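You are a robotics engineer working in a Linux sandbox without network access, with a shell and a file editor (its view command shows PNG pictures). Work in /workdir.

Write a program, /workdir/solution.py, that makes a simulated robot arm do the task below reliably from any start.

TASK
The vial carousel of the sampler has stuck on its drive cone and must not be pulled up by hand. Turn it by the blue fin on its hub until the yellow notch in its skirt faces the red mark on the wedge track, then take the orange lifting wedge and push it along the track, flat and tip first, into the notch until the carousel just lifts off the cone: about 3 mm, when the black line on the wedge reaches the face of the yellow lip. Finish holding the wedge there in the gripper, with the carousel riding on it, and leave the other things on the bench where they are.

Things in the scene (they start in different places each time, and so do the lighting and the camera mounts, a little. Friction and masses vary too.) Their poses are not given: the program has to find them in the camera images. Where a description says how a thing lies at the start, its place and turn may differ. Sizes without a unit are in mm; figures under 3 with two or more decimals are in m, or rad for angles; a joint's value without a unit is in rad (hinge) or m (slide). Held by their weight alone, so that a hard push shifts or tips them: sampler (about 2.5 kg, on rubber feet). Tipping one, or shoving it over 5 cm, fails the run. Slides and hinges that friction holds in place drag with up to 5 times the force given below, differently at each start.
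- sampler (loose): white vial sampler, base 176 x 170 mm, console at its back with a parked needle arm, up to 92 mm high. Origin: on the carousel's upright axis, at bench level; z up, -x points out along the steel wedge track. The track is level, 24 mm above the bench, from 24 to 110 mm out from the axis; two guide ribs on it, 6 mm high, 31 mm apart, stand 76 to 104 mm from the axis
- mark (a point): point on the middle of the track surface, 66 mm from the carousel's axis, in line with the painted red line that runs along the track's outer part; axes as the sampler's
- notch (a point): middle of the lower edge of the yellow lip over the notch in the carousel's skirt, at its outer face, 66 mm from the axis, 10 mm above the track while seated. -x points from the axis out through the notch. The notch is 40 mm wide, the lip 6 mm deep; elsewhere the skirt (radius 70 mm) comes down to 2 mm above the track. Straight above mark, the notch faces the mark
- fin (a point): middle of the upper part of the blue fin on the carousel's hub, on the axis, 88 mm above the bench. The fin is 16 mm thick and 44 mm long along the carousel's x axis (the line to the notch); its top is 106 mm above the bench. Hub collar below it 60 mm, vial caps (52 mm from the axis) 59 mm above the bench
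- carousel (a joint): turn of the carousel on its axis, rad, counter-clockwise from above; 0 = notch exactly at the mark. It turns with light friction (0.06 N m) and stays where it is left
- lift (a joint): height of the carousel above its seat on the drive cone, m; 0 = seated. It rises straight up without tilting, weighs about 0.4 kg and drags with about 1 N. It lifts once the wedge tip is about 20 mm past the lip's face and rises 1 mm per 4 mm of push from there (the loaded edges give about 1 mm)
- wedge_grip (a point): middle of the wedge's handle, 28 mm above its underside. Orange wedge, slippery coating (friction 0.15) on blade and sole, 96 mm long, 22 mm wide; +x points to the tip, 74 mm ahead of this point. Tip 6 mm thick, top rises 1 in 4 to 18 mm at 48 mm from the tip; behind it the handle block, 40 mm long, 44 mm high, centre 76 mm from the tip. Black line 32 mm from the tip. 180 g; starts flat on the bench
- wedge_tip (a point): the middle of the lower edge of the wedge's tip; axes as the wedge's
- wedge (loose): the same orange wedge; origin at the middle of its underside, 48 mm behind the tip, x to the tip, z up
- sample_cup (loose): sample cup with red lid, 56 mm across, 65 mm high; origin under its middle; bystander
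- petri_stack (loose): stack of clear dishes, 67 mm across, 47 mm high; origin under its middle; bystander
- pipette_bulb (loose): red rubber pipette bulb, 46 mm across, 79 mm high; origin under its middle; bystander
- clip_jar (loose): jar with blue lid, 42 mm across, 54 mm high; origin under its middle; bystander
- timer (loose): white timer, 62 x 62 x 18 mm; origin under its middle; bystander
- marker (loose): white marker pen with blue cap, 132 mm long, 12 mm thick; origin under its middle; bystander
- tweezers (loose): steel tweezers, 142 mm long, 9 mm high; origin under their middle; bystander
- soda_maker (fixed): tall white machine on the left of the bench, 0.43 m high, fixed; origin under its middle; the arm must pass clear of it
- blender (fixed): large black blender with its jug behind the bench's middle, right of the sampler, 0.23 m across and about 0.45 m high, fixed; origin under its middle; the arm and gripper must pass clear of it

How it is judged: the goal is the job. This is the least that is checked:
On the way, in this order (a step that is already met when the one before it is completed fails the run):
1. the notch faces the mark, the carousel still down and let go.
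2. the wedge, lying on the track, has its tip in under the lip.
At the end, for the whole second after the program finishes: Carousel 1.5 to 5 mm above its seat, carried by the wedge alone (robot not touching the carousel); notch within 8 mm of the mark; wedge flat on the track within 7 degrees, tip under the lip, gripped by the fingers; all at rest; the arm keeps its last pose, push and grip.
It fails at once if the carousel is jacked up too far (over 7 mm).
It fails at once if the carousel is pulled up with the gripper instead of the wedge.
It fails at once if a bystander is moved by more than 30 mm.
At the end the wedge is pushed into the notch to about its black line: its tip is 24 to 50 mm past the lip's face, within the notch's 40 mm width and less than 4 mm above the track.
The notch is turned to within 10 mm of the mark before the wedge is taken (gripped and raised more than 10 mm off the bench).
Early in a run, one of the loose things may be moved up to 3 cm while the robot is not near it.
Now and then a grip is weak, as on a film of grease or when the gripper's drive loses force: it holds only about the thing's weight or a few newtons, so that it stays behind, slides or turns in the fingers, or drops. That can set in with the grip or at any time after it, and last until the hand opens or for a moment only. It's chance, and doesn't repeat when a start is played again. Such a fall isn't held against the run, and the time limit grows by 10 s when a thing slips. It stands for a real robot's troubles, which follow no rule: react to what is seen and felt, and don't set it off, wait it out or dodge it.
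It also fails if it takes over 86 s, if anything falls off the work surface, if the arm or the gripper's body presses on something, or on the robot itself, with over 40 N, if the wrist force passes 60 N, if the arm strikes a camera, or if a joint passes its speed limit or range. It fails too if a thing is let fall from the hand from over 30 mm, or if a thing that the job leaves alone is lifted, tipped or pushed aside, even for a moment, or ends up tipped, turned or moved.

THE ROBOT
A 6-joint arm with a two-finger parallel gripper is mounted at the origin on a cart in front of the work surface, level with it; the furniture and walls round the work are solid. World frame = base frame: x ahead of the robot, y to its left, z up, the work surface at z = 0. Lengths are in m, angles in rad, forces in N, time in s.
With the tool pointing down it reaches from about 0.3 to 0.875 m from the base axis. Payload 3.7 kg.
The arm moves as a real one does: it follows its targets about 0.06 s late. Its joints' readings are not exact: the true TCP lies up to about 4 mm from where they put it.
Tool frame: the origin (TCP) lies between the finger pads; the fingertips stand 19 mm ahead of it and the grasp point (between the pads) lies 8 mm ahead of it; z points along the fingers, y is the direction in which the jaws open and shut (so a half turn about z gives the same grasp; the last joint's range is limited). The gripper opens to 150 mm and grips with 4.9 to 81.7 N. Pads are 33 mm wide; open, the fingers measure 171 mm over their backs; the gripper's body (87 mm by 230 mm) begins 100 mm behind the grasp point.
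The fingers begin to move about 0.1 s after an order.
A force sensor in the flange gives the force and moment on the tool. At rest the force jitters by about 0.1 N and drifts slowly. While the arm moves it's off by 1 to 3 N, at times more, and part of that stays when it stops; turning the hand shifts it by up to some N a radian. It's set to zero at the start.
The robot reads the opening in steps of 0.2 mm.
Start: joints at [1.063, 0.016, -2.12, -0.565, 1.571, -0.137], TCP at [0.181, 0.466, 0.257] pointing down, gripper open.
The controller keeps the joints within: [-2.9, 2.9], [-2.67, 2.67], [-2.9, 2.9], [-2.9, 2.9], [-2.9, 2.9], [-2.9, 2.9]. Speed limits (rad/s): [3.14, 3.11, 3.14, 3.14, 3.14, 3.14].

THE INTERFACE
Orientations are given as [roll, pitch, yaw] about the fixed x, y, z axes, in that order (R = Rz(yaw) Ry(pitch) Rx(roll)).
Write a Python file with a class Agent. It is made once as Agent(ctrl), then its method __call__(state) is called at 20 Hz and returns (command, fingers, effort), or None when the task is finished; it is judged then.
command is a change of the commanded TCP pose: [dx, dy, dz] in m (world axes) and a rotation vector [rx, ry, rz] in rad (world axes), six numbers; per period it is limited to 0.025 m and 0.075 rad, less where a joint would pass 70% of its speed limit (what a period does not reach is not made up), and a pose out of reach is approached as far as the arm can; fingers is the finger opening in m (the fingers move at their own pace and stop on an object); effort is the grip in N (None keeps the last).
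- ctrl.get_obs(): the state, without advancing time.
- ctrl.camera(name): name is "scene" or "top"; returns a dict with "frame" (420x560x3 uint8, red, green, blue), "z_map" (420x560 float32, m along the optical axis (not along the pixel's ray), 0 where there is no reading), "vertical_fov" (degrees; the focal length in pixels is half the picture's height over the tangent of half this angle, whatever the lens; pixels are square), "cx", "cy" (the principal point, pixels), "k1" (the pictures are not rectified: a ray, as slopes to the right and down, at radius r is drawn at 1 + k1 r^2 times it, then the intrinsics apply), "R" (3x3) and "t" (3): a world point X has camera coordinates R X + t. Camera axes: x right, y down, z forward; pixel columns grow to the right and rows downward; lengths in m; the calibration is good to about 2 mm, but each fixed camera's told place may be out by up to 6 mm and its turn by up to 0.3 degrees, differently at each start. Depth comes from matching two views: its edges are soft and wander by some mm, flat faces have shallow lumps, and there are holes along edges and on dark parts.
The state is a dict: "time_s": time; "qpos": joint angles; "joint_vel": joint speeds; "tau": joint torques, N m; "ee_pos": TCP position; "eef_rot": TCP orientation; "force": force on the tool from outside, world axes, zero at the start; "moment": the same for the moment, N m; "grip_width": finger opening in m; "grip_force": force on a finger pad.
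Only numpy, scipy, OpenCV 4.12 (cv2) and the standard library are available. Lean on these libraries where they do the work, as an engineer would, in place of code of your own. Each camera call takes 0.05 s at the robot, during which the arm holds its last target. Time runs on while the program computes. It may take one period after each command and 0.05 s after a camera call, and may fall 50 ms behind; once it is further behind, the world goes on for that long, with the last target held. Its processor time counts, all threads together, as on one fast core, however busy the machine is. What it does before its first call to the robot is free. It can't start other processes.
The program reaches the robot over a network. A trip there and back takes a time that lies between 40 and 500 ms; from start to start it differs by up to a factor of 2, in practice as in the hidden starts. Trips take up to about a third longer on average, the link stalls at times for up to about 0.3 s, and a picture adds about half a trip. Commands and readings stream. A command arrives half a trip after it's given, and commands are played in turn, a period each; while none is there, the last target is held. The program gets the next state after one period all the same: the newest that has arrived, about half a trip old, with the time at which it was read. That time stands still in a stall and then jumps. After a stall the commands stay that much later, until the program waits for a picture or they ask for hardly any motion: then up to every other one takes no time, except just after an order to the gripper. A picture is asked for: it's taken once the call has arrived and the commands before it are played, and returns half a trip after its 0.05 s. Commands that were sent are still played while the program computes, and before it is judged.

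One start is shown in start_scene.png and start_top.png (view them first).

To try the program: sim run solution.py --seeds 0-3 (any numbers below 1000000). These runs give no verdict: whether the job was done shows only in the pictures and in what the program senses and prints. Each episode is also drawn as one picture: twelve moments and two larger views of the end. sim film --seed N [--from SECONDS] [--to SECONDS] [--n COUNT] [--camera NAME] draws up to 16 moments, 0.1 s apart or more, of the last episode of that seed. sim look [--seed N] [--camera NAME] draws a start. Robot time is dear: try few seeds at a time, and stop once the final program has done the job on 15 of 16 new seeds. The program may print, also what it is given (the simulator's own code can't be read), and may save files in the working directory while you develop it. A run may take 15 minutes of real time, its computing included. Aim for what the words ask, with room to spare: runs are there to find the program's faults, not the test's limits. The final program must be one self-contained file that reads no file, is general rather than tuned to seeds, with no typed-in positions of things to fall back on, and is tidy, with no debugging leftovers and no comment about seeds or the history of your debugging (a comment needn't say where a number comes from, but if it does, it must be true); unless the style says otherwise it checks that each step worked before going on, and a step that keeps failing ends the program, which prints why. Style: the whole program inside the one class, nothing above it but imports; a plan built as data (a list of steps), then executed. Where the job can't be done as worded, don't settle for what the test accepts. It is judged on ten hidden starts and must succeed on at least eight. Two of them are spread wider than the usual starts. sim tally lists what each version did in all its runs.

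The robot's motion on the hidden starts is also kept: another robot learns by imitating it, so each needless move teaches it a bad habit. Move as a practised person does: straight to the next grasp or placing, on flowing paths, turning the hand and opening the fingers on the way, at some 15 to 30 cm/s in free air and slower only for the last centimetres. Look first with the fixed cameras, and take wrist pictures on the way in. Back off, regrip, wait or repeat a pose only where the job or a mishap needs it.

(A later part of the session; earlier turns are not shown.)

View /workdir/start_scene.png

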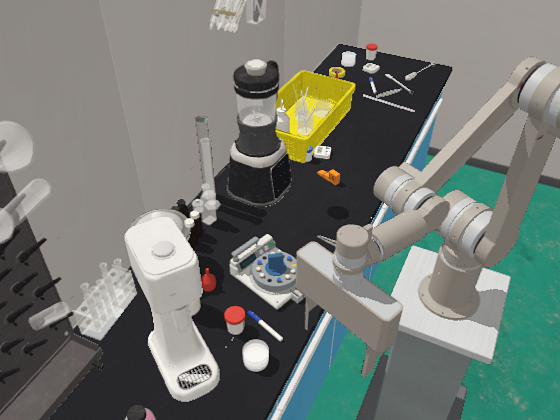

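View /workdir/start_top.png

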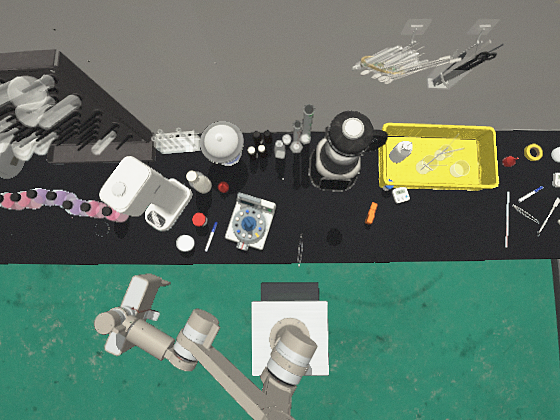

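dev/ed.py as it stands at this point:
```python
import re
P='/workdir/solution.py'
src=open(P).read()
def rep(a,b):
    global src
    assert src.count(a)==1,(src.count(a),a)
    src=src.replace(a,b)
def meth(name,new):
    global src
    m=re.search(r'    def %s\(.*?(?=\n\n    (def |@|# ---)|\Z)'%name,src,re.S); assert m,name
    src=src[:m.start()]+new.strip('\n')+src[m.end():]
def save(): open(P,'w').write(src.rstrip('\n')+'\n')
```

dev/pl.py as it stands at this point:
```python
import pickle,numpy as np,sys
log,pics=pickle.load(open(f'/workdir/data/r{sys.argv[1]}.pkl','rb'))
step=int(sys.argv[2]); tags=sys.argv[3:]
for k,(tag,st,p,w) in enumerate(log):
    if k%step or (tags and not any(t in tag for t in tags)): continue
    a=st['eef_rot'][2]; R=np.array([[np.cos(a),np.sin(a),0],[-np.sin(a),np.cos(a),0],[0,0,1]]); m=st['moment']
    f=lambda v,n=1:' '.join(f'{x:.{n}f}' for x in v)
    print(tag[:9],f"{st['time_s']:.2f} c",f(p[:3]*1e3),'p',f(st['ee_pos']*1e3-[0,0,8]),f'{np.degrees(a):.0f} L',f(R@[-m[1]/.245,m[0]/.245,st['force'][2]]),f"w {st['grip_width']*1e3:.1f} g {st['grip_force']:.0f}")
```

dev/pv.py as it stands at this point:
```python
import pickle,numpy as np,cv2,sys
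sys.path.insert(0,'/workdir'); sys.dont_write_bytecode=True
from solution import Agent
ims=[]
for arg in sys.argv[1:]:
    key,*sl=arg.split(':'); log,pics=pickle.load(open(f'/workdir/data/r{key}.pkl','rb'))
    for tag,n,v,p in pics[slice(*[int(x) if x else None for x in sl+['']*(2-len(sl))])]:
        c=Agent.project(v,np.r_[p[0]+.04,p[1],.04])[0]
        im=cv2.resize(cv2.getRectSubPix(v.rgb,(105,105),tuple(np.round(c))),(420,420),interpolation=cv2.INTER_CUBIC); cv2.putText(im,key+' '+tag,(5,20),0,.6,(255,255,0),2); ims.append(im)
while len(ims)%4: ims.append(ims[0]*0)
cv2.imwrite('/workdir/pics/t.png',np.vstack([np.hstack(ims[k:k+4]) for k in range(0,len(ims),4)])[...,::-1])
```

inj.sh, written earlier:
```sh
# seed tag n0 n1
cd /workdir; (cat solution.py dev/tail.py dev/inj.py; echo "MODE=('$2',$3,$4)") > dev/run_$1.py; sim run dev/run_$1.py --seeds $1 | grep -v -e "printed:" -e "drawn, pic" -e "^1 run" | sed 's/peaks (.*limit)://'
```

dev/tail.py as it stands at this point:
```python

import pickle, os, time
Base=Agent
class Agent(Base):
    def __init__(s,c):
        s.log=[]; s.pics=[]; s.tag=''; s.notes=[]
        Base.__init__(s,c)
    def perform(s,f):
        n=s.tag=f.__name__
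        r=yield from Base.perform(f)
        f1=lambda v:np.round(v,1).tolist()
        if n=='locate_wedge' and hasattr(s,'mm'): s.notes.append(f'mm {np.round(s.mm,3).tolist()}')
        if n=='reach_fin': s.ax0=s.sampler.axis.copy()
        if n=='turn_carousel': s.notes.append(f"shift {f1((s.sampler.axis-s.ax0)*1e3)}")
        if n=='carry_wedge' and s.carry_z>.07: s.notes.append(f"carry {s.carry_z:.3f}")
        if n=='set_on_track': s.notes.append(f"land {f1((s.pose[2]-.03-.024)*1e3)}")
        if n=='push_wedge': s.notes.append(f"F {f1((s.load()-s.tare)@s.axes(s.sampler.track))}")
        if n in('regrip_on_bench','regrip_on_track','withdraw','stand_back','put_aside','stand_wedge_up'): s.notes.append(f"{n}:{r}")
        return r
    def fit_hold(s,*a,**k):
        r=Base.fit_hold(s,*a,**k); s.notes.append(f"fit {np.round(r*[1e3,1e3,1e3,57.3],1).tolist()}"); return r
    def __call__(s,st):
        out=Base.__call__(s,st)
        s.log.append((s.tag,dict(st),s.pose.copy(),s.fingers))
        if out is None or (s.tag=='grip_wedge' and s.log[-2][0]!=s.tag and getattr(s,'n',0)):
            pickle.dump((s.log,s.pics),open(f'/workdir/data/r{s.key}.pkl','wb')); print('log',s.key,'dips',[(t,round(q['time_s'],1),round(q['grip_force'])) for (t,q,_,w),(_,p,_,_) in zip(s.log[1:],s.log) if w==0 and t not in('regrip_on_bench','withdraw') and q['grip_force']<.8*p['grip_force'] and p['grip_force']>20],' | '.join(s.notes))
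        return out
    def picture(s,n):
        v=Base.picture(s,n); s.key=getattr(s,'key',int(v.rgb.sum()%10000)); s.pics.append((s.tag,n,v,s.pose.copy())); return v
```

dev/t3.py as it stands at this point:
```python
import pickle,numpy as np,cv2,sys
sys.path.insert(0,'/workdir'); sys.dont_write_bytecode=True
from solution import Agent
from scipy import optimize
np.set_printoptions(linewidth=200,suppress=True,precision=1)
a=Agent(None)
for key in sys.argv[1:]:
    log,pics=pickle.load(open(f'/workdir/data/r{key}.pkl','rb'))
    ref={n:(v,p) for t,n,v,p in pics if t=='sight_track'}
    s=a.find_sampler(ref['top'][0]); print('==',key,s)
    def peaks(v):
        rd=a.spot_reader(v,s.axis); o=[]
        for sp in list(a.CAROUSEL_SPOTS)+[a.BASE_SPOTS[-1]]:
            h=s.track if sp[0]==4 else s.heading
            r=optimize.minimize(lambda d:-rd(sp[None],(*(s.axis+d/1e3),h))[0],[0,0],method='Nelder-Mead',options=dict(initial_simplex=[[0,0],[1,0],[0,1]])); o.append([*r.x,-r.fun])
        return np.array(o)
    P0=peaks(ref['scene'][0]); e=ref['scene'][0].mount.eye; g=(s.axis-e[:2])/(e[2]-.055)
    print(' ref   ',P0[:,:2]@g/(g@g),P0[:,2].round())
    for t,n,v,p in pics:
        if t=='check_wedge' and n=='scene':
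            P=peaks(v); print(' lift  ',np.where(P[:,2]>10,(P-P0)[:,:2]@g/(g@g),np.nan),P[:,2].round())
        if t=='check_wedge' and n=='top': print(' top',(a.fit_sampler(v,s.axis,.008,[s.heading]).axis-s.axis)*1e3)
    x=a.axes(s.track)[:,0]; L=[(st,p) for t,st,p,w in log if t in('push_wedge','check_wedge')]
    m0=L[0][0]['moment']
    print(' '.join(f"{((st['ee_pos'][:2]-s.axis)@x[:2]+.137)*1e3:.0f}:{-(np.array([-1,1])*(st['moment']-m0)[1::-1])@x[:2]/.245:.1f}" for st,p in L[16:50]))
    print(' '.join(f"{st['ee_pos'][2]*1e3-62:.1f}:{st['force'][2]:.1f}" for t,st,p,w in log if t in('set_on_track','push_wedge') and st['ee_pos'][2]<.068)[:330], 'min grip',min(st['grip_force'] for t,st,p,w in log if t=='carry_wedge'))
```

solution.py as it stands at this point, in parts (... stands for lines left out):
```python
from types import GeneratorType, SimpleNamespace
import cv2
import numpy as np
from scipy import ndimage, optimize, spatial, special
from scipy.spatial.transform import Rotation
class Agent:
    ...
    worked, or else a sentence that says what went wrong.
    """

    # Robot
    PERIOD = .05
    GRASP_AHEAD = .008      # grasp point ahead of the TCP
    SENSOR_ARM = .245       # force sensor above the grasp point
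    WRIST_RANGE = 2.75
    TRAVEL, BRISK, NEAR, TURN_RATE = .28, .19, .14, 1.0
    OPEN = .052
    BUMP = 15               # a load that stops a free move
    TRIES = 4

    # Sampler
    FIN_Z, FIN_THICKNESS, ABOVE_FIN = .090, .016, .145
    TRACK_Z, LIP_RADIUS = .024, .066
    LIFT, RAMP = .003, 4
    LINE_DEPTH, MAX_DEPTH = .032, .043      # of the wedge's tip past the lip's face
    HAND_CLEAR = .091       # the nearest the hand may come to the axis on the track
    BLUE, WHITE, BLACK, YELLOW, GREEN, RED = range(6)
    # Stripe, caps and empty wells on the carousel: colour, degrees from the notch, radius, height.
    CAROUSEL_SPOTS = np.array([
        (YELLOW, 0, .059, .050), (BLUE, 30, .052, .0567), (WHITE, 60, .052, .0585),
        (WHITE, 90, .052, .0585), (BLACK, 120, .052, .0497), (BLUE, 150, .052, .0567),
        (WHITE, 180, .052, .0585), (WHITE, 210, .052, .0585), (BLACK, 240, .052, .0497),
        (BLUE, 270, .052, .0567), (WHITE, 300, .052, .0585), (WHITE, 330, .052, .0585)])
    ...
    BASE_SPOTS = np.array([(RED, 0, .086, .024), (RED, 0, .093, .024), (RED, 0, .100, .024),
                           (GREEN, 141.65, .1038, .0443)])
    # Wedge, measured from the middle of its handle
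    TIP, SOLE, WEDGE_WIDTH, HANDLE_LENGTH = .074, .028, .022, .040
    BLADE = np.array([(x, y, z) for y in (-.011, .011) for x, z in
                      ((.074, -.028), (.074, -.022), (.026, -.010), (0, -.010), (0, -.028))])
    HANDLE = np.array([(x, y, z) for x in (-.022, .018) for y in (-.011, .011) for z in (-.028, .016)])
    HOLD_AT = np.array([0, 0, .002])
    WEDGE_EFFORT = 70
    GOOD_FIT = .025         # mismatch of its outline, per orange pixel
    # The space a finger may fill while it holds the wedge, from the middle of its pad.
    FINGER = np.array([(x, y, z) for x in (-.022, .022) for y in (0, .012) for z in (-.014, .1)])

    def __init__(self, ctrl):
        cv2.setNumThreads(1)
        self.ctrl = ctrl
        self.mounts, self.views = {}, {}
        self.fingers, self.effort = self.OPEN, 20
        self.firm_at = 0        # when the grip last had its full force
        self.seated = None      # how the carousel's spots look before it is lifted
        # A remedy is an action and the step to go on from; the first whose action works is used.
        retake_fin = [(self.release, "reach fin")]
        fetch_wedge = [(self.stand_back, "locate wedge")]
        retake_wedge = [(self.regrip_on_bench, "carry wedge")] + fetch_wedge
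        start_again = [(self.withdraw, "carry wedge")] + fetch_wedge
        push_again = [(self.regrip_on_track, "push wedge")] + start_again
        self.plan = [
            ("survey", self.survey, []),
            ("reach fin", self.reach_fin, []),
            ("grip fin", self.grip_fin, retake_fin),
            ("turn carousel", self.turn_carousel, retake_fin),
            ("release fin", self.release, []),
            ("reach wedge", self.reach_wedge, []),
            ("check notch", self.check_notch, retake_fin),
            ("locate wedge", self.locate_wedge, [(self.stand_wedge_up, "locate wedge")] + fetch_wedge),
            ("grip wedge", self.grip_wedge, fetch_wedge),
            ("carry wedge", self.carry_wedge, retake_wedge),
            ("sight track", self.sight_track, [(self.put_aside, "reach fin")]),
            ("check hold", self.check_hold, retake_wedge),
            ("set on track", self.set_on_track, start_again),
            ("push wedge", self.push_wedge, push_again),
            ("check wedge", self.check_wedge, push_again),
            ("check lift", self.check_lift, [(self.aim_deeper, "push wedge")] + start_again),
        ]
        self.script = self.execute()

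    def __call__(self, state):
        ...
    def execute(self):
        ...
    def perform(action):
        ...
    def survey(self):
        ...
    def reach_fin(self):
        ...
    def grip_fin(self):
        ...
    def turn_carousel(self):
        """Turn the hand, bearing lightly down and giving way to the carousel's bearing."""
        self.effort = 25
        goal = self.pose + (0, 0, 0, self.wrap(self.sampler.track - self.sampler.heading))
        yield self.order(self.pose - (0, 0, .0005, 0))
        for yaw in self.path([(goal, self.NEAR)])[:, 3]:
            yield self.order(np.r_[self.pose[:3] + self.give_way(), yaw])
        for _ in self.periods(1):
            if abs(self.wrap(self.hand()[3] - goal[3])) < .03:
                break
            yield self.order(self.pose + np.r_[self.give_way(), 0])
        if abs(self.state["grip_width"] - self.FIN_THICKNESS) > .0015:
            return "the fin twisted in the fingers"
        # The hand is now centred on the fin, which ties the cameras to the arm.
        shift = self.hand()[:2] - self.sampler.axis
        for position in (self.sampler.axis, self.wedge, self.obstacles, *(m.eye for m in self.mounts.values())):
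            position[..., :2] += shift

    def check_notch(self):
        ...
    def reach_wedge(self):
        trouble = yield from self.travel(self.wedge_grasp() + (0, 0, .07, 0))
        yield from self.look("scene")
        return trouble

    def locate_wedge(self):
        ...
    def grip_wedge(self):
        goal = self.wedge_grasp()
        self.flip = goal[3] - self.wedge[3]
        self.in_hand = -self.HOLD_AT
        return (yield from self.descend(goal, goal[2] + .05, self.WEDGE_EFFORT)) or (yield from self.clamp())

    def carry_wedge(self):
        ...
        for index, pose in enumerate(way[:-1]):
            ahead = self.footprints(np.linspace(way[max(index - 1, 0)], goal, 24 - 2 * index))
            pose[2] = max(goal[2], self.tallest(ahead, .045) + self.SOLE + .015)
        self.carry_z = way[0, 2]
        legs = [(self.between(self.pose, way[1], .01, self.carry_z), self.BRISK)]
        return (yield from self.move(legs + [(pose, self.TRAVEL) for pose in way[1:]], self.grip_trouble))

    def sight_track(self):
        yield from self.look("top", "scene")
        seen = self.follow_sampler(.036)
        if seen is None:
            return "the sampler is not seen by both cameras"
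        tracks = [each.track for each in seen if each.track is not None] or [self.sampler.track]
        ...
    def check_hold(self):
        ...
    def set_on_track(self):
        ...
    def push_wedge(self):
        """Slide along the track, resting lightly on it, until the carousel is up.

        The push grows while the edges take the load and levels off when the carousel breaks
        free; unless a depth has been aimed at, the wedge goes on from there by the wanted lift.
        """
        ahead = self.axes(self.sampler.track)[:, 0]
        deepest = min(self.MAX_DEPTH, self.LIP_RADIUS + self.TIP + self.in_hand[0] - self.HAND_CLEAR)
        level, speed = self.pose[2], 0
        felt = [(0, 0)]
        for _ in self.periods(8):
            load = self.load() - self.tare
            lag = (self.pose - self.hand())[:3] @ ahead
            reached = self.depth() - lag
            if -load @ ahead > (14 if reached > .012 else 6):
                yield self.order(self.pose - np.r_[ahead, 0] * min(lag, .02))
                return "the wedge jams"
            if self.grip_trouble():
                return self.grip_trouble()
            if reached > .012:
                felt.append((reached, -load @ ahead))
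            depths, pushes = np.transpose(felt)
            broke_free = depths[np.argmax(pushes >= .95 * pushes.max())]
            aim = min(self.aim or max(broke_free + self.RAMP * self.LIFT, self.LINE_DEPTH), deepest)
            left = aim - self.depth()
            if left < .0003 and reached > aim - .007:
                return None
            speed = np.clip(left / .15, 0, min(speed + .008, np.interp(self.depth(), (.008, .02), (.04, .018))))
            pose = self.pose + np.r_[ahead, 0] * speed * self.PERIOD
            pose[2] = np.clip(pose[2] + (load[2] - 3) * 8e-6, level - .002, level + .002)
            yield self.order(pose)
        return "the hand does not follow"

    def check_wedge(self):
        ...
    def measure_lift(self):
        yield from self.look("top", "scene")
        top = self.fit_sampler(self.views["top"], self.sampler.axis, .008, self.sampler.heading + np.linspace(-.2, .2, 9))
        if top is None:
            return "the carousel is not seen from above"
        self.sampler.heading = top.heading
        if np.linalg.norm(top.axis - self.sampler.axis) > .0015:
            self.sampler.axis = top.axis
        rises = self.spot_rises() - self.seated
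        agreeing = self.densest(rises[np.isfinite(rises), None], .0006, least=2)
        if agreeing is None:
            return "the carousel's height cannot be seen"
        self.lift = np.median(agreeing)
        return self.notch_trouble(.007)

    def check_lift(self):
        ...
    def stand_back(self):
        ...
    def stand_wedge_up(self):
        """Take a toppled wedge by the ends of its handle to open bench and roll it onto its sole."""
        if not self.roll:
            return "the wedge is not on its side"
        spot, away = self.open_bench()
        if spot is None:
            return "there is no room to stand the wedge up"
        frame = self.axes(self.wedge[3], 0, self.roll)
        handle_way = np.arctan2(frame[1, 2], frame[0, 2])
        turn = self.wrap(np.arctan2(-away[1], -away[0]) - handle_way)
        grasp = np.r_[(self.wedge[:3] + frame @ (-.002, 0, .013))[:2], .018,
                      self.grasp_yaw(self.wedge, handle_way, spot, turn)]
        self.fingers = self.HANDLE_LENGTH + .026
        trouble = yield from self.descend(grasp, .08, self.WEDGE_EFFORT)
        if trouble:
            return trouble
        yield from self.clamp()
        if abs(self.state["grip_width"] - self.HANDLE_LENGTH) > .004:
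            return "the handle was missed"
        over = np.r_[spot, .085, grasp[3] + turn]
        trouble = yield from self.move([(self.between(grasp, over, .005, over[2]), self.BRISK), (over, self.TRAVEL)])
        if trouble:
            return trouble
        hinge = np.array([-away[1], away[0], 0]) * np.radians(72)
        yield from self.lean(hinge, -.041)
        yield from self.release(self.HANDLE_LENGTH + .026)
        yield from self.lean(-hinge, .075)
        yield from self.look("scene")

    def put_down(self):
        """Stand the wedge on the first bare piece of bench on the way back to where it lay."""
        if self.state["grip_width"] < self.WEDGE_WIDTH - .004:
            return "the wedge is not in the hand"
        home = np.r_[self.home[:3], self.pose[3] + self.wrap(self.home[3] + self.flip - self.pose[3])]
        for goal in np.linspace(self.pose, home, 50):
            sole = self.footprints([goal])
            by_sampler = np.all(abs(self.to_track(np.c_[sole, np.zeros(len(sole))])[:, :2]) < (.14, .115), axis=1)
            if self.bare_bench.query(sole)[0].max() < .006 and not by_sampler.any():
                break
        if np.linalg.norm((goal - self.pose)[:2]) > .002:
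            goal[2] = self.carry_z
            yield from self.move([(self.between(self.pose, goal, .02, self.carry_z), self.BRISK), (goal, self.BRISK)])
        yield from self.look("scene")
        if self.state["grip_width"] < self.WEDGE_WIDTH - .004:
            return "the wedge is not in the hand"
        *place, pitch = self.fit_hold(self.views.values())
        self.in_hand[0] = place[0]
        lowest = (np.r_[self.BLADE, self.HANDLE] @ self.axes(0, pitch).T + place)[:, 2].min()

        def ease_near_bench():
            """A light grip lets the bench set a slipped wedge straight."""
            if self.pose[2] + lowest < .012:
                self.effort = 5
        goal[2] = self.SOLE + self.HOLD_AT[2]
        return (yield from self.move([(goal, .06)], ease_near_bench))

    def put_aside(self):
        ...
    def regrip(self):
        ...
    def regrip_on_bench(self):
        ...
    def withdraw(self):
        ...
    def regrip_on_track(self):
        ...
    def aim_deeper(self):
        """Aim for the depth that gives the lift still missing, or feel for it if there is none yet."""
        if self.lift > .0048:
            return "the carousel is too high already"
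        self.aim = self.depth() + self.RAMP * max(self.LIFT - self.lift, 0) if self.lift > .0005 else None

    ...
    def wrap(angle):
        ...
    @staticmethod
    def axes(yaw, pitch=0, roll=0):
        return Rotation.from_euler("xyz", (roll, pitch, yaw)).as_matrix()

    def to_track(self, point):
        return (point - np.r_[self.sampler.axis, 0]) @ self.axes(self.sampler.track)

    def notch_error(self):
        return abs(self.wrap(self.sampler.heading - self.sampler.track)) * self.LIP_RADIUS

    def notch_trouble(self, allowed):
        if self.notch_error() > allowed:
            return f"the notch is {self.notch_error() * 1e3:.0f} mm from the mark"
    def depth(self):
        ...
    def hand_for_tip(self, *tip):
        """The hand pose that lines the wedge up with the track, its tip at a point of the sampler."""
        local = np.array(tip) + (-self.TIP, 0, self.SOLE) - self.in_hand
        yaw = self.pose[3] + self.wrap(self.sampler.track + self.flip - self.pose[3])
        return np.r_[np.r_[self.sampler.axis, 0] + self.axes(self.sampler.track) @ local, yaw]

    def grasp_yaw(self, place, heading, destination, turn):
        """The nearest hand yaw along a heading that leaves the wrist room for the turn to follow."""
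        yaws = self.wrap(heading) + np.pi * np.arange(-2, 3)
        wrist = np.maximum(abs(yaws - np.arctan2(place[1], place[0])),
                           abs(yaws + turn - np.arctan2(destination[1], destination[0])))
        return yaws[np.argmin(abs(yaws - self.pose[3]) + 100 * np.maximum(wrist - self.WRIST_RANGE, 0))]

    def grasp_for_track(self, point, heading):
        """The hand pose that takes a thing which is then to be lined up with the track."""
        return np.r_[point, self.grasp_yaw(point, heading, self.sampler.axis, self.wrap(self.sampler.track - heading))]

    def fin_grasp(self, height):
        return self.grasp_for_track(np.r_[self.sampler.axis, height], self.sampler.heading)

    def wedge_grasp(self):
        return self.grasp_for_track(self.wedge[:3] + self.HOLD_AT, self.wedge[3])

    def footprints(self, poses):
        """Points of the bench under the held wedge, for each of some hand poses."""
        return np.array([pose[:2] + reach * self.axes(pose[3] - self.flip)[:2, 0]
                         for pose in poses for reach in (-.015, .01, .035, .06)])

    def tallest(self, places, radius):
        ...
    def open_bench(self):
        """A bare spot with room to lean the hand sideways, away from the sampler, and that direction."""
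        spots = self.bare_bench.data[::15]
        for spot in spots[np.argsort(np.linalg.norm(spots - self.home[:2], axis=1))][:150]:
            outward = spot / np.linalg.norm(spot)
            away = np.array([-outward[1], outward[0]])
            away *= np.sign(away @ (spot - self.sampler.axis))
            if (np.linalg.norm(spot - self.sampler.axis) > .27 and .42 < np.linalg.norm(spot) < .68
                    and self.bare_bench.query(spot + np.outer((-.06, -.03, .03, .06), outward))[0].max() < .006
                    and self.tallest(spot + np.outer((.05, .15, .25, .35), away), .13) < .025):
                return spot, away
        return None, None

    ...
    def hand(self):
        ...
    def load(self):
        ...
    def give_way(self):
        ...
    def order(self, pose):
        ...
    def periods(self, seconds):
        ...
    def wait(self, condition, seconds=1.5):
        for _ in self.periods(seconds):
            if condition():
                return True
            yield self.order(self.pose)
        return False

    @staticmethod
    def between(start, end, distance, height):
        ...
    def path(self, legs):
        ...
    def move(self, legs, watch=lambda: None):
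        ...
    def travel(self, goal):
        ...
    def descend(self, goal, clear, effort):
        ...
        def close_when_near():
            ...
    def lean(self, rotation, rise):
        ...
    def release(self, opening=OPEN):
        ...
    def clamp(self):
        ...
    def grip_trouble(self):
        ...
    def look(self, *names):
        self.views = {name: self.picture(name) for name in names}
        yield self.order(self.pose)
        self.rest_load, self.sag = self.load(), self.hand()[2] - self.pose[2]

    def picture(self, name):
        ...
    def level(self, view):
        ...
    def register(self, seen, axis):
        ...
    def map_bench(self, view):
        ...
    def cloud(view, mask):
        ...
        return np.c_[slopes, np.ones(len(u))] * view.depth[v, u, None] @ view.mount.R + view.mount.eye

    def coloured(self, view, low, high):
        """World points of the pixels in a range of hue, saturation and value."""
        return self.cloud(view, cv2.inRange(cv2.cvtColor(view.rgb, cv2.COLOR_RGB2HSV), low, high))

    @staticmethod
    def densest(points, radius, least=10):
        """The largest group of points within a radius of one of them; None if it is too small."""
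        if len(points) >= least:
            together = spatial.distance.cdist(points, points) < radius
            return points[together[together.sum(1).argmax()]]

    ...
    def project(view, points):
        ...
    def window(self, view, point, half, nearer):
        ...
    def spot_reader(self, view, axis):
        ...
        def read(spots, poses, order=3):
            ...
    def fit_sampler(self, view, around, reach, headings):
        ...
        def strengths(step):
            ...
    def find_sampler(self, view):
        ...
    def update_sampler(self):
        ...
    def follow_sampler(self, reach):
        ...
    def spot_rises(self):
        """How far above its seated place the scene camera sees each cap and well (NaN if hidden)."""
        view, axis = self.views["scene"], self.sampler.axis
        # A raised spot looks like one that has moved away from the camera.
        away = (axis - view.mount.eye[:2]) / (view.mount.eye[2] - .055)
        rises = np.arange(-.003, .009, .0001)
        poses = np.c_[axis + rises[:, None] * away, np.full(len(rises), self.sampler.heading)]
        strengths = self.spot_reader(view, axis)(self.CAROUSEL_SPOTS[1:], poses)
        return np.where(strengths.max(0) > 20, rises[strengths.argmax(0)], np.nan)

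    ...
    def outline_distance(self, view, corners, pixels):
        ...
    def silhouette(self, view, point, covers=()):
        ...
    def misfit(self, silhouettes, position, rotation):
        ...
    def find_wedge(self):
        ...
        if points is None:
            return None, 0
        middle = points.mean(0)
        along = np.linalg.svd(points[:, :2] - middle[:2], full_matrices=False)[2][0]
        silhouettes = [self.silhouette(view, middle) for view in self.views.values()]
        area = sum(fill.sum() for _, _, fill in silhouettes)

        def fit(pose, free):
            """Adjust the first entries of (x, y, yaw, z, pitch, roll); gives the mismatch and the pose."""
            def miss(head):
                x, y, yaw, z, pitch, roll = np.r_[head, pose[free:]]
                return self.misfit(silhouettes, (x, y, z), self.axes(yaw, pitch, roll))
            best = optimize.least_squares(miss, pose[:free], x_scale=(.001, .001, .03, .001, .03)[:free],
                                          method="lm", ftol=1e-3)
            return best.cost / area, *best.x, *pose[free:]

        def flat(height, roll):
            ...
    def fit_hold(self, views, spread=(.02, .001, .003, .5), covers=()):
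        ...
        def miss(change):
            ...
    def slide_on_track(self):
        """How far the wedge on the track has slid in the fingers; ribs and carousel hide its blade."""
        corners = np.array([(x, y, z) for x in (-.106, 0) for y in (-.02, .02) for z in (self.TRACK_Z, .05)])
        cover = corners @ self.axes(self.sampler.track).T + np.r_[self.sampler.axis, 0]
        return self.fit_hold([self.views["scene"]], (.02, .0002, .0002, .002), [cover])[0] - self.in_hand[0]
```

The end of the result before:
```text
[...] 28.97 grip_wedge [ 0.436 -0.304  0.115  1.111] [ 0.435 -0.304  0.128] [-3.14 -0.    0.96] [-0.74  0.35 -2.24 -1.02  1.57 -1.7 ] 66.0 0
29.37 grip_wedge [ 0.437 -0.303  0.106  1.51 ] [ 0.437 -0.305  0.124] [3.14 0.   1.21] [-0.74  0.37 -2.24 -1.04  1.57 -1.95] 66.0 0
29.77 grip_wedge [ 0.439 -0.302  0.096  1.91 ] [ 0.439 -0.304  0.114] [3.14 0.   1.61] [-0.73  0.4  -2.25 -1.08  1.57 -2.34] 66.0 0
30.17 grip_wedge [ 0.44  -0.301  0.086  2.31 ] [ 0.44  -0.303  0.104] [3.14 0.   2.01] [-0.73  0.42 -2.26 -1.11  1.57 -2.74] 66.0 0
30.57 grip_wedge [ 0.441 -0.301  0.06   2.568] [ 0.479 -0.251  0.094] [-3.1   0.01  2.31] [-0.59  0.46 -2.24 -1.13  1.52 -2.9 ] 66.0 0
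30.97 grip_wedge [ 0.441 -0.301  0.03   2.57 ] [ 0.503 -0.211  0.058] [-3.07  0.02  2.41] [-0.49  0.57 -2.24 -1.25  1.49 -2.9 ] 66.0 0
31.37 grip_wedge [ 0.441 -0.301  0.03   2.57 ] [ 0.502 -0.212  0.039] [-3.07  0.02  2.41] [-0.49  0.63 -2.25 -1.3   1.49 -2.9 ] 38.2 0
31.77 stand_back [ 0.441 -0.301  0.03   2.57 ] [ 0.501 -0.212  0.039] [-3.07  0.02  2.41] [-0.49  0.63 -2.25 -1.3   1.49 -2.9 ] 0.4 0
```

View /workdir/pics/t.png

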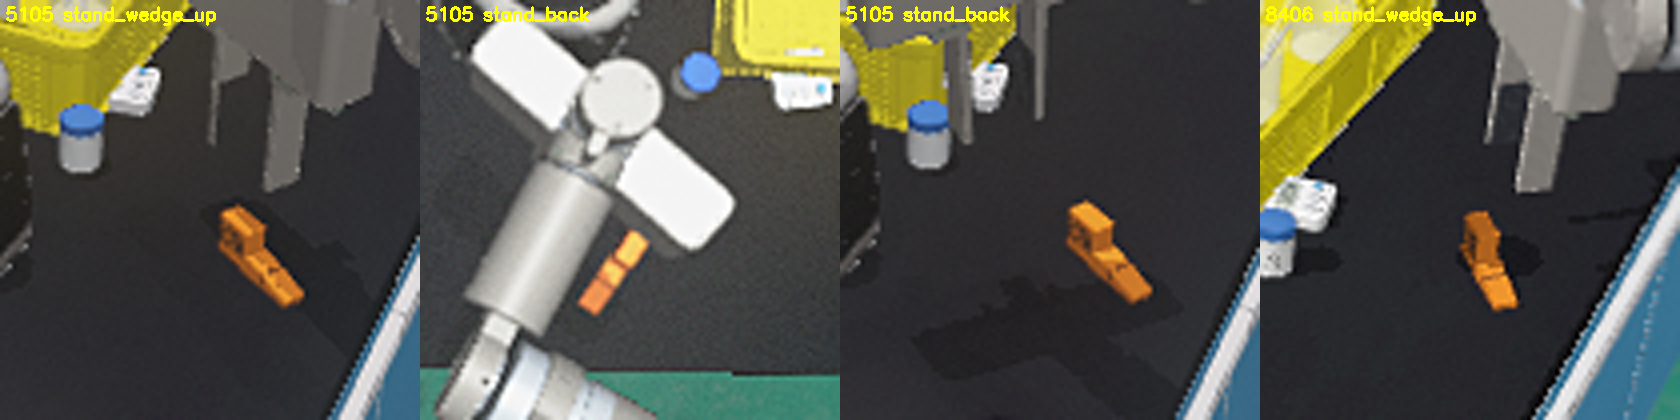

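```bash
cd /workdir/dev; cat > e6.py <<'E'
import ed
from ed import rep,meth
rep("WRIST_RANGE = 2.75","SHOULDER_OFFSET = .065\n    WRIST_RANGE = 2.65")
meth("grasp_yaw",'''
    def wrist_angle(self, place, yaw):
        """How far the last joint is from its middle when the hand has a yaw at a place."""
        return self.wrap(yaw - np.arctan2(place[1], place[0]) + np.arcsin(self.SHOULDER_OFFSET / np.hypot(*place[:2])))

    def posed(self, point, yaw):
        """The hand pose at a point, its yaw counted so that the wrist can get there."""
        middle = -self.wrist_angle(point, 0)
        return np.r_[point, middle + self.wrap(yaw - middle)]

    def grasp_pose(self, point, heading, destination, final_heading, room=WRIST_RANGE):
        """Of the two grasps along a heading, the one with the least turning that the wrist allows."""
        def cost(flip):
            start, end = self.posed(point, heading + flip)[-1], self.posed(destination, final_heading + flip)[-1]
            excess = max(abs(self.wrist_angle(point, start)) - self.WRIST_RANGE,
                         abs(self.wrist_angle(destination, end)) - room, 0)
            return abs(start - self.pose[3]) + abs(end - start) + 100 * excess
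        return self.posed(point, heading + min((0, np.pi), key=cost))
''')
meth("grasp_for_track","@@")
rep("@@\n\n","")
meth("fin_grasp",'''
    def fin_grasp(self, height):
        sampler = self.sampler
        return self.grasp_pose(np.r_[sampler.axis, height], sampler.heading, sampler.axis, sampler.track)
''')
meth("wedge_grasp",'''
    def wedge_grasp(self):
        return self.grasp_pose(self.wedge[:3] + self.HOLD_AT, self.wedge[3], self.sampler.axis, self.sampler.track)
''')
rep('''        yaw = self.pose[3] + self.wrap(self.sampler.track + self.flip - self.pose[3])
        return np.r_[np.r_[self.sampler.axis, 0] + self.axes(self.sampler.track) @ local, yaw]''',
'''        return self.posed(self.from_track(local), self.sampler.track + self.flip)''')
rep('''    def notch_error(self''','''    def from_track(self, point):
        return point @ self.axes(self.sampler.track).T + np.r_[self.sampler.axis, 0]

    def notch_error(self''')
rep('''        cover = corners @ self.axes(self.sampler.track).T + np.r_[self.sampler.axis, 0]
''','''        cover = self.from_track(corners)
''')
rep("goal = self.pose + (0, 0, 0, self.wrap(self.sampler.track - self.sampler.heading))","goal = self.posed(self.pose[:3], self.pose[3] + self.sampler.track - self.sampler.heading)")
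rep("""home = np.r_[self.home[:3], self.pose[3] + self.wrap(self.home[3] + self.flip - self.pose[3])]
        for goal in np.linspace(self.pose, home, 50):""","for goal in np.linspace(self.pose, self.posed(self.home[:3], self.wedge[3] + self.flip), 50):")
rep('''        turn = self.wrap(np.arctan2(-away[1], -away[0]) - handle_way)
        grasp = np.r_[(self.wedge[:3] + frame @ (-.002, 0, .013))[:2], .018,
                      self.grasp_yaw(self.wedge, handle_way, spot, turn)]
''','''        final_way = np.arctan2(-away[1], -away[0])
        point = self.wedge[:3] + frame @ (-.002, 0, .013) + (0, 0, .007)
        grasp = self.grasp_pose(point, handle_way, spot, final_way, room=1.6)
''')
rep("over = np.r_[spot, .085, grasp[3] + turn]","over = self.posed(np.r_[spot, .085], grasp[3] + final_way - handle_way)")
rep('''            away = np.array([-outward[1], outward[0]])
            away *= np.sign(away @ (spot - self.sampler.axis))
''','''            sideways = np.array([-outward[1], outward[0]])
            away = .8 * sideways * np.sign(sideways @ (spot - self.sampler.axis)) + .6 * outward
            sole = spot + np.outer((-.06, -.03, .03, .06), (-away[1], away[0]))
''')
rep("< .68\n","< .6\n")
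rep("self.bare_bench.query(spot + np.outer((-.06, -.03, .03, .06), outward))","self.bare_bench.query(sole)")
rep('''        yield self.order(self.pose)
        self.rest_load''','''        yield self.order(self.pose)
        if np.linalg.norm((self.hand() - self.pose)[:3]) > .01 and abs(self.state["joint_vel"]).max() < .02:
            self.pose = self.posed(self.hand()[:3], self.hand()[3])     # the arm could not get there
        self.rest_load''')
a=ed.src.index("        def fit(pose, free):"); b=ed.src.index("    def fit_hold")
ed.src=ed.src[:a]+'''        def resting(x, y, *angles):
            rotation = self.axes(*angles)
            return np.array([x, y, -self.lowest_corner(rotation)]), rotation

        def fit(pose, free):
            """Adjust the first entries of (x, y, yaw, pitch, roll); gives the mismatch and the pose."""
            found = optimize.least_squares(lambda head: self.misfit(silhouettes, *resting(*head, *pose[free:])),
                                           pose[:free], x_scale=(.001, .001, .03, .03)[:free], method="lm", ftol=1e-3)
            return found.cost / area, (*found.x, *pose[free:])

        def fit_flat(roll):
            return min(fit((*(middle[:2] - .018 * way), np.arctan2(way[1], way[0]), 0, roll), 3) for way in (along, -along))
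        mismatch, pose = fit_flat(0)
        if mismatch > self.GOOD_FIT:
            fallen = min(fit_flat(np.pi / 2), fit_flat(-np.pi / 2), *(fit((*pose[:3], tilt, 0), 4) for tilt in (-.2, .2)))
            if fallen[0] < .6 * mismatch:
                mismatch, pose = fallen
        position, rotation = resting(*pose)
        tip = self.to_track(position + self.TIP * rotation[:, 0])
        self.mm = mismatch, *pose
        if mismatch > 2.5 * self.GOOD_FIT or np.hypot(*tip[:2]) < self.LIP_RADIUS:
            return None, 0
        return np.r_[position, pose[2]], pose[4]

    def lowest_corner(self, rotation):
        return (np.r_[self.BLADE, self.HANDLE] @ rotation[2]).min()

'''+ed.src[b:]
rep("lowest = (np.r_[self.BLADE, self.HANDLE] @ self.axes(0, pitch).T + place)[:, 2].min()","lowest = place[2] + self.lowest_corner(self.axes(0, pitch))")
rep("GOOD_FIT = .025","GOOD_FIT = .03 ")
ed.save()
E
python3 e6.py; sed -i "s/ or (s.tag=='grip_wedge' and s.log\[-2\]\[0\]!=s.tag and getattr(s,'n',0))//" tail.py;  bash inj.sh 6 set_on_track 1 9; bash inj.sh 11 carry_wedge 7 17; bash inj.sh 13 set_on_track 16 40; bash inj.sh 14 push_wedge 30 42
```

```text
seed 6: ran (41.48 s, 0.21 s of it while the program computed)
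   {'wrist_N': 9.05, 'joint_speed': 0.48}
    13.7 s, set on track: the wedge is not square between the fingers
    16.2 s, locate wedge: the wedge lies on its side
    Done: carousel 3.2 mm up, wedge 34.0 mm past the lip, notch 0.8 mm from the mark.
    log 5105 dips [('set_on_track', 13.5, 0)] shift [3.3, -2.2] | mm [0.012, 0.469, -0.262, 0.128, 0.0, 0.0] | fit [-1.3, 0.9, -0.2, 0.4] | land 15.0 | withdraw:the wedge is not in the hand | stand_back:None | mm [0.016, 0.386, 0.049, -0.187, 0.0, 1.571] | stand_wedge_up:None | mm [0.014, 0.433, -0.228, -2.947, 0.0, 0.0] | fit [8.1, 1.1, -0.2, 2.1] | land 0.2 | F [-2.9, 0.1, 5.1] | fit [8.8, 1.0, -2.0, 0.0]
seed 11: ran (40.45 s, 0.13 s of it while the program computed)
   {'wrist_N': 9.6, 'joint_speed': 0.48}
    10.6 s, carry wedge: the wedge is not square between the fingers
    15.2 s, locate wedge: the wedge lies on its side
    Done: carousel 3.1 mm up, wedge 37.5 mm past the lip, notch 1.2 mm from the mark.
    log 8406 dips [('carry_wedge', 10.3, 0)] shift [0.9, 0.0] | mm [0.019, 0.45, -0.467, 0.612, 0.0, 0.0] | fit [-6.0, -1.6, 12.2, 0.5] | regrip_on_bench:the wedge is not square between the fingers | stand_back:None | mm [0.018, 0.454, -0.466, 0.423, 0.0, 1.571] | stand_wedge_up:None | mm [0.016, 0.451, -0.384, 3.114, 0.0, 0.0] | fit [0.3, 2.3, 0.3, 1.2] | land -0.4 | F [-3.3, 0.1, 5.7] | fit [-0.6, 2.3, -2.0, -0.0]
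seed 13: ran (31.23 s, 0.24 s of it while the program computed)
   {'wrist_N': 11.84, 'joint_speed': 0.39}
    12.7 s, set on track: the wedge is not square between the fingers
    20.1 s, check hold: the wedge has slipped in the fingers: 1 mm along, 1 mm down, -17 degrees
    Done: carousel 2.8 mm up, wedge 35.7 mm past the lip, notch 0.8 mm from the mark.
    log 8137 dips [('set_on_track', 12.4, 0)] shift [0.8, -0.7] | mm [0.009, 0.529, -0.269, 0.63, 0.0, 0.0] | carry 0.082 | fit [-1.4, 1.1, -0.7, 0.2] | land 1.7 | withdraw:the wedge is not in the hand | stand_back:None | mm [0.028, 0.407, 0.087, -0.187, -0.294, 0.0] | fit [0.7, 1.4, -2.5, -17.3] | fit [1.2, 1.1, -2.2, -17.8] | regrip_on_bench:None | fit [6.1, 2.3, 1.0, 1.7] | land -1.1 | F [-4.9, 0.4, 6.6] | fit [5.4, 2.1, -1.9, 0.0]
seed 14: ran (20.26 s, 0.11 s of it while the program computed)
   {'wrist_N': 10.75, 'joint_speed': 0.32}
    15.0 s, push wedge: the wedge is not square between the fingers
    17.5 s, check lift: the carousel is 0.6 mm up
    Done: carousel 4.5 mm up, wedge 42.7 mm past the lip, notch 0.7 mm from the mark.
    log 7832 dips [('regrip_on_track', 15.0, 0)] shift [4.0, -2.0] | mm [0.02, 0.426, -0.195, -0.172, 0.0, 0.0] | fit [1.8, 1.8, -0.9, 1.2] | land -0.6 | F [-0.0, 0.1, 2.5] | fit [-2.9, 1.9, -2.1, 0.0] | regrip_on_track:None | F [-2.9, 0.1, -0.9] | fit [-3.2, 1.9, -2.1, 0.0] | F [-3.3, 0.2, -1.0] | fit [-2.7, 1.9, -2.0, 0.0]
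```

```bash
cd /workdir; sed -i "s/if t=='check_wedge' and/if t in('check_wedge','regrip_on_track') and/" dev/t3.py; python3 dev/t3.py 7832 | head -8; python3 dev/pl.py 7832 3 push regrip; python3 dev/pv.py 7832:6:12
```

View /workdir/pics/t.png

```text
== 7832 namespace(axis=array([0.6, 0. ]), heading=np.float64(0.26889459972837076), track=np.float64(0.25933730082789613))
 ref    [ 0.3 -0.3 -0.1 -0.3 -3.3  0.2  0.2 -0.1  0.6  0.  -0.1 -0.2  0.3] [31. 21. 53. 13. 13. 31. 33. 35. 34. 29. 39. 37. 23.]
 top [-0.2 -0.2]
 lift   [ 1.4  1.5 -0.5  3.3  1.7  2.   1.4  1.5  1.3  0.8 -0.9 -0.8  0.1] [18. 22. 31. 15. 13. 30. 35. 38. 27. 20. 28. 27. 23.]
 top [ 0.2 -0.3]
 lift   [2.4 nan 1.  5.6 3.1 3.6 2.7 2.6 2.5 1.7 0.6 0.5 0. ] [18.  6. 31. 14. 13. 31. 36. 36. 29. 21. 28. 26. 23.]
 top [0.8 0.2]
 lift   [ nan  nan  3.9  9.1  5.9  6.3  5.   4.4  4.4  4.9  2.7  2.7 -0. ] [ 8.  0. 28. 11. 12. 31. 35. 39. 27. 21. 27. 27. 23.]
push_wedg 13.35 c 425.6 2.5 53.5 p 424.1 2.1 54.3 15 L -0.1 0.1 7.0 w 21.7 g 70
push_wedg 13.50 c 431.0 3.9 53.6 p 424.9 2.2 54.4 15 L -0.1 -0.7 3.6 w 21.7 g 70
push_wedg 13.65 c 436.8 5.4 53.7 p 427.6 3.1 54.4 15 L -0.3 -0.1 5.4 w 21.7 g 70
push_wedg 13.80 c 442.6 6.9 53.7 p 433.1 4.7 54.7 15 L -0.2 -0.1 0.0 w 21.7 g 70
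push_wedg 13.95 c 448.2 8.4 53.7 p 438.9 6.3 54.7 15 L -0.2 -0.0 0.8 w 21.7 g 70
push_wedg 14.10 c 452.5 9.6 53.7 p 444.8 7.8 54.7 15 L -0.5 -0.1 2.3 w 21.7 g 70
push_wedg 14.25 c 455.7 10.4 53.8 p 450.2 9.2 54.8 15 L -0.7 -0.1 3.8 w 21.7 g 70
push_wedg 14.40 c 458.4 11.1 53.9 p 454.1 10.2 54.8 15 L -1.9 -0.1 5.5 w 21.7 g 70
push_wedg 14.55 c 461.0 11.8 54.1 p 456.9 10.9 54.8 15 L -3.9 0.1 7.5 w 21.7 g 70
push_wedg 14.70 c 463.6 12.5 54.3 p 459.2 11.5 54.8 15 L -4.9 0.1 9.2 w 21.7 g 70
push_wedg 14.85 c 466.2 13.2 54.4 p 461.6 12.2 54.9 15 L -4.7 0.0 7.4 w 21.7 g 70
regrip_on 15.00 c 467.9 13.6 54.5 p 464.1 13.0 54.8 15 L -0.1 -0.0 0.0 w 24.1 g 0
regrip_on 15.73 c 467.9 13.6 54.5 p 468.3 14.1 55.2 15 L 0.0 -0.1 -0.2 w 26.9 g 0
regrip_on 15.88 c 467.9 13.6 54.5 p 468.1 14.2 55.1 15 L -0.0 -0.1 -0.1 w 26.9 g 0
regrip_on 16.03 c 467.9 13.6 54.5 p 468.1 14.2 55.1 15 L 0.1 -0.1 0.0 w 33.4 g 0
regrip_on 16.18 c 467.9 13.6 54.5 p 468.1 14.2 55.1 15 L 0.0 -0.1 -0.2 w 34.1 g 0
push_wedg 16.33 c 468.3 13.7 54.5 p 468.0 14.2 55.1 15 L -1.1 0.4 1.9 w 21.5 g 70
push_wedg 16.48 c 470.8 14.4 54.6 p 468.0 14.2 55.0 15 L -0.9 0.2 2.1 w 21.5 g 70
push_wedg 16.63 c 473.3 15.0 54.6 p 468.3 14.2 55.0 15 L -4.3 0.9 5.0 w 21.5 g 70
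push_wedg 16.78 c 474.3 15.3 54.6 p 470.7 14.7 55.2 15 L -3.1 -0.1 -2.9 w 21.5 g 70
push_wedg 17.52 c 474.8 15.4 54.5 p 474.5 15.8 55.2 15 L -3.1 0.2 -4.3 w 21.5 g 70
push_wedg 17.67 c 477.3 16.1 54.4 p 474.5 15.8 55.2 15 L -3.1 -0.2 -4.8 w 21.5 g 70
push_wedg 17.82 c 479.9 16.8 54.3 p 475.5 16.0 55.2 15 L -3.1 -0.1 -4.9 w 21.5 g 70
push_wedg 17.97 c 481.9 17.3 54.1 p 478.5 16.7 55.2 15 L -3.0 -0.0 -4.6 w 21.5 g 70
push_wedg 18.12 c 482.4 17.4 54.0 p 481.2 17.4 55.1 15 L -3.2 0.1 -3.6 w 21.5 g 70
```

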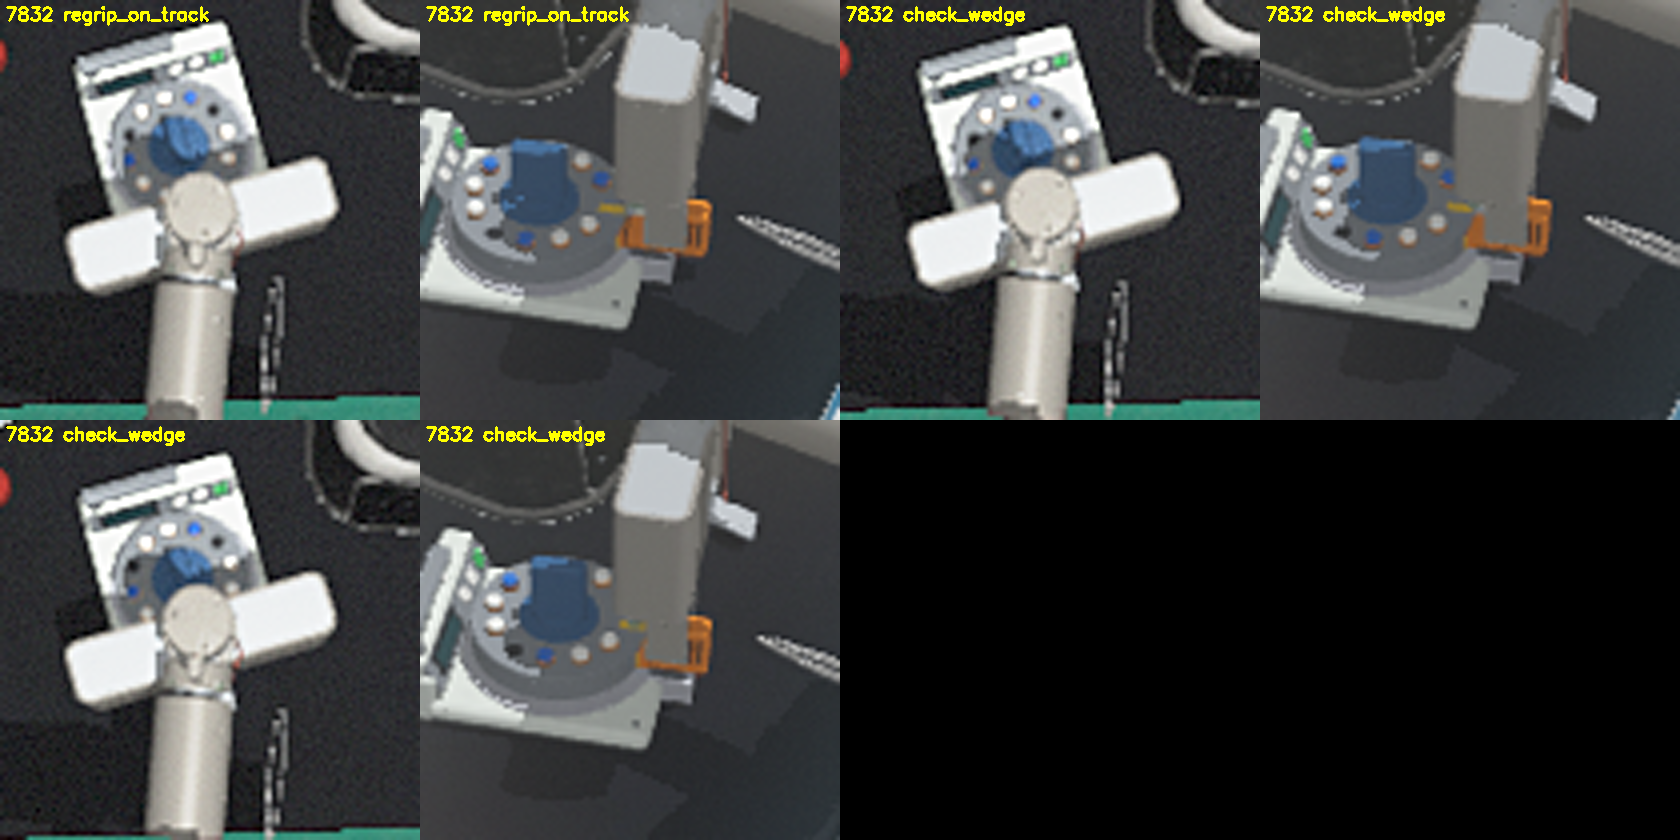

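```bash
cd /workdir/dev; cat > e7.py <<'E'
import ed
from ed import rep,meth
rep('''        rises = self.spot_rises() - self.seated
        agreeing = self.densest(rises[np.isfinite(rises), None], .0006, least=2)
        if agreeing is None:
            return "the carousel's height cannot be seen"
        self.lift = np.median(agreeing)
''','''        self.lift = self.seen_lift()
        if self.lift is None:
            return "the carousel's height cannot be seen"
''')
rep("sees each cap and well (NaN if hidden).","sees each cap and well, and how strongly.")
rep('''        return np.where(strengths.max(0) > 20, rises[strengths.argmax(0)], np.nan)
''','''        return rises[strengths.argmax(0)], strengths.max(0)

    def seen_lift(self):
        """The spots' median rise. A cap that is now shaded or half hidden counts for little."""
        (rises, strengths), (seated_rises, seated_strengths) = self.spot_rises(), self.seated
        shown = np.minimum(strengths, seated_strengths) > 16
        if shown.sum() < 2:
            return None
        change = np.log(strengths[shown] / seated_strengths[shown])
        tolerated = np.where(self.CAROUSEL_SPOTS[1:, 0] == self.BLACK, .3, .1)[shown]      # the wells are flat
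        return np.quantile((rises - seated_rises)[shown], .5, method="inverted_cdf",
                           weights=1 / (1 + (change / tolerated) ** 4))
''')
rep(", least=10):","):"); rep(">= least",">= 10")
rep("LIFT, RAMP = .003, 4","LIFT, RAMP = .0032, 4")
rep('''            broke_free = depths[np.argmax(pushes >= .95 * pushes.max())]
            aim = min(self.aim or max(broke_free +''','''            if self.aim is None:
                self.broke_free = depths[np.argmax(pushes >= .95 * pushes.max())]
            aim = min(self.aim or max(self.broke_free +''')
rep('''        self.aim = self.depth() + self.RAMP * max(self.LIFT - self.lift, 0) if self.lift > .0005 else None''',
'''        safe = max(self.broke_free, .022) + self.RAMP * .0042
        self.aim = min(self.depth() + self.RAMP * (self.LIFT - self.lift), safe) if self.lift > .0005 else None''')
ed.save()
E
python3 e7.py; cat > t6.py <<'E'
import pickle,numpy as np,glob,sys
sys.path.insert(0,'/workdir'); sys.dont_write_bytecode=True
from solution import Agent
a=Agent(None); D=[]
for f in sorted(glob.glob('/workdir/data/r[0-9]*.pkl')):
    log,pics=pickle.load(open(f,'rb'))
    if '1069' in f: continue
    a.views={n:v for t,n,v,p in pics[::-1] if t=='sight_track'}; a.sampler=a.find_sampler(a.views['top']); a.seated=a.spot_rises(); o=[]
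    for t,n,v,p in pics:
        if t=='check_wedge' and n=='scene': a.views={n:v}; o.append(a.seen_lift()*1e3)
    x=a.axes(a.sampler.heading)[:2,0]; L=[(st['ee_pos'][:2]@x,-(np.array([-1,1])*st['moment'][1::-1])@x) for t,st,p,w in log if t in('push_wedge','check_wedge')]
    d,F=np.array(L).T; F-=F[0]; k=(d[-1]-d[np.argmax(F>=.97*F.max())])*250
    print(f[14:-4],np.round(o,1),round(k,1),end=' ; '); D.append(o[-1]-k)
D=np.array(D); print(np.sort(D).round(1))
E
python3 t6.py
```

```text
r1288 [2.9] 2.5 ; r16 [2.9] 2.7 ; r2202 [2.4] 2.2 ; r2806 [3.] 2.4 ; r2879 [2.7] 9.6 ; r3316 [2.7] 2.2 ; r3585 [3.2] 2.8 ; r3627 [2.9] 2.8 ; r3896 [3.] 2.5 ; r5105 [3.1] 2.4 ; r5660 [1.7 2.9 3.5 3.8] 2.1 ; r575 [2.5] 1.8 ; r5894 [3.4] 2.9 ; r6018 [2.6] 2.4 ; r6161 [2.5] 2.3 ; r6285 [3.1] 2.5 ; r7596 [2.5] 2.4 ; r7832 [2.7 5. ] 6.1 ; r7947 [2.4] 2.2 ; r8071 [2.8] 2.5 ; r8104 [2.5] 2.8 ; r8137 [2.7] 2.6 ; r8301 [2.1] 2.3 ; r8406 [3.2] 2.7 ; r8563 [2.7 3.2] 3.1 ; r8776 [2.7] 2.4 ; r9445 [2.9] 2.7 ; r9548 [2.5] 2.2 ; r9946 [2.8] 2.4 ; [-6.9 -1.1 -0.3 -0.2  0.1  0.1  0.1  0.1  0.2  0.2  0.2  0.2  0.2  0.2
  0.3  0.3  0.3  0.4  0.4  0.4  0.5  0.5  0.5  0.5  0.6  0.6  0.7  0.7
  1.7]
```

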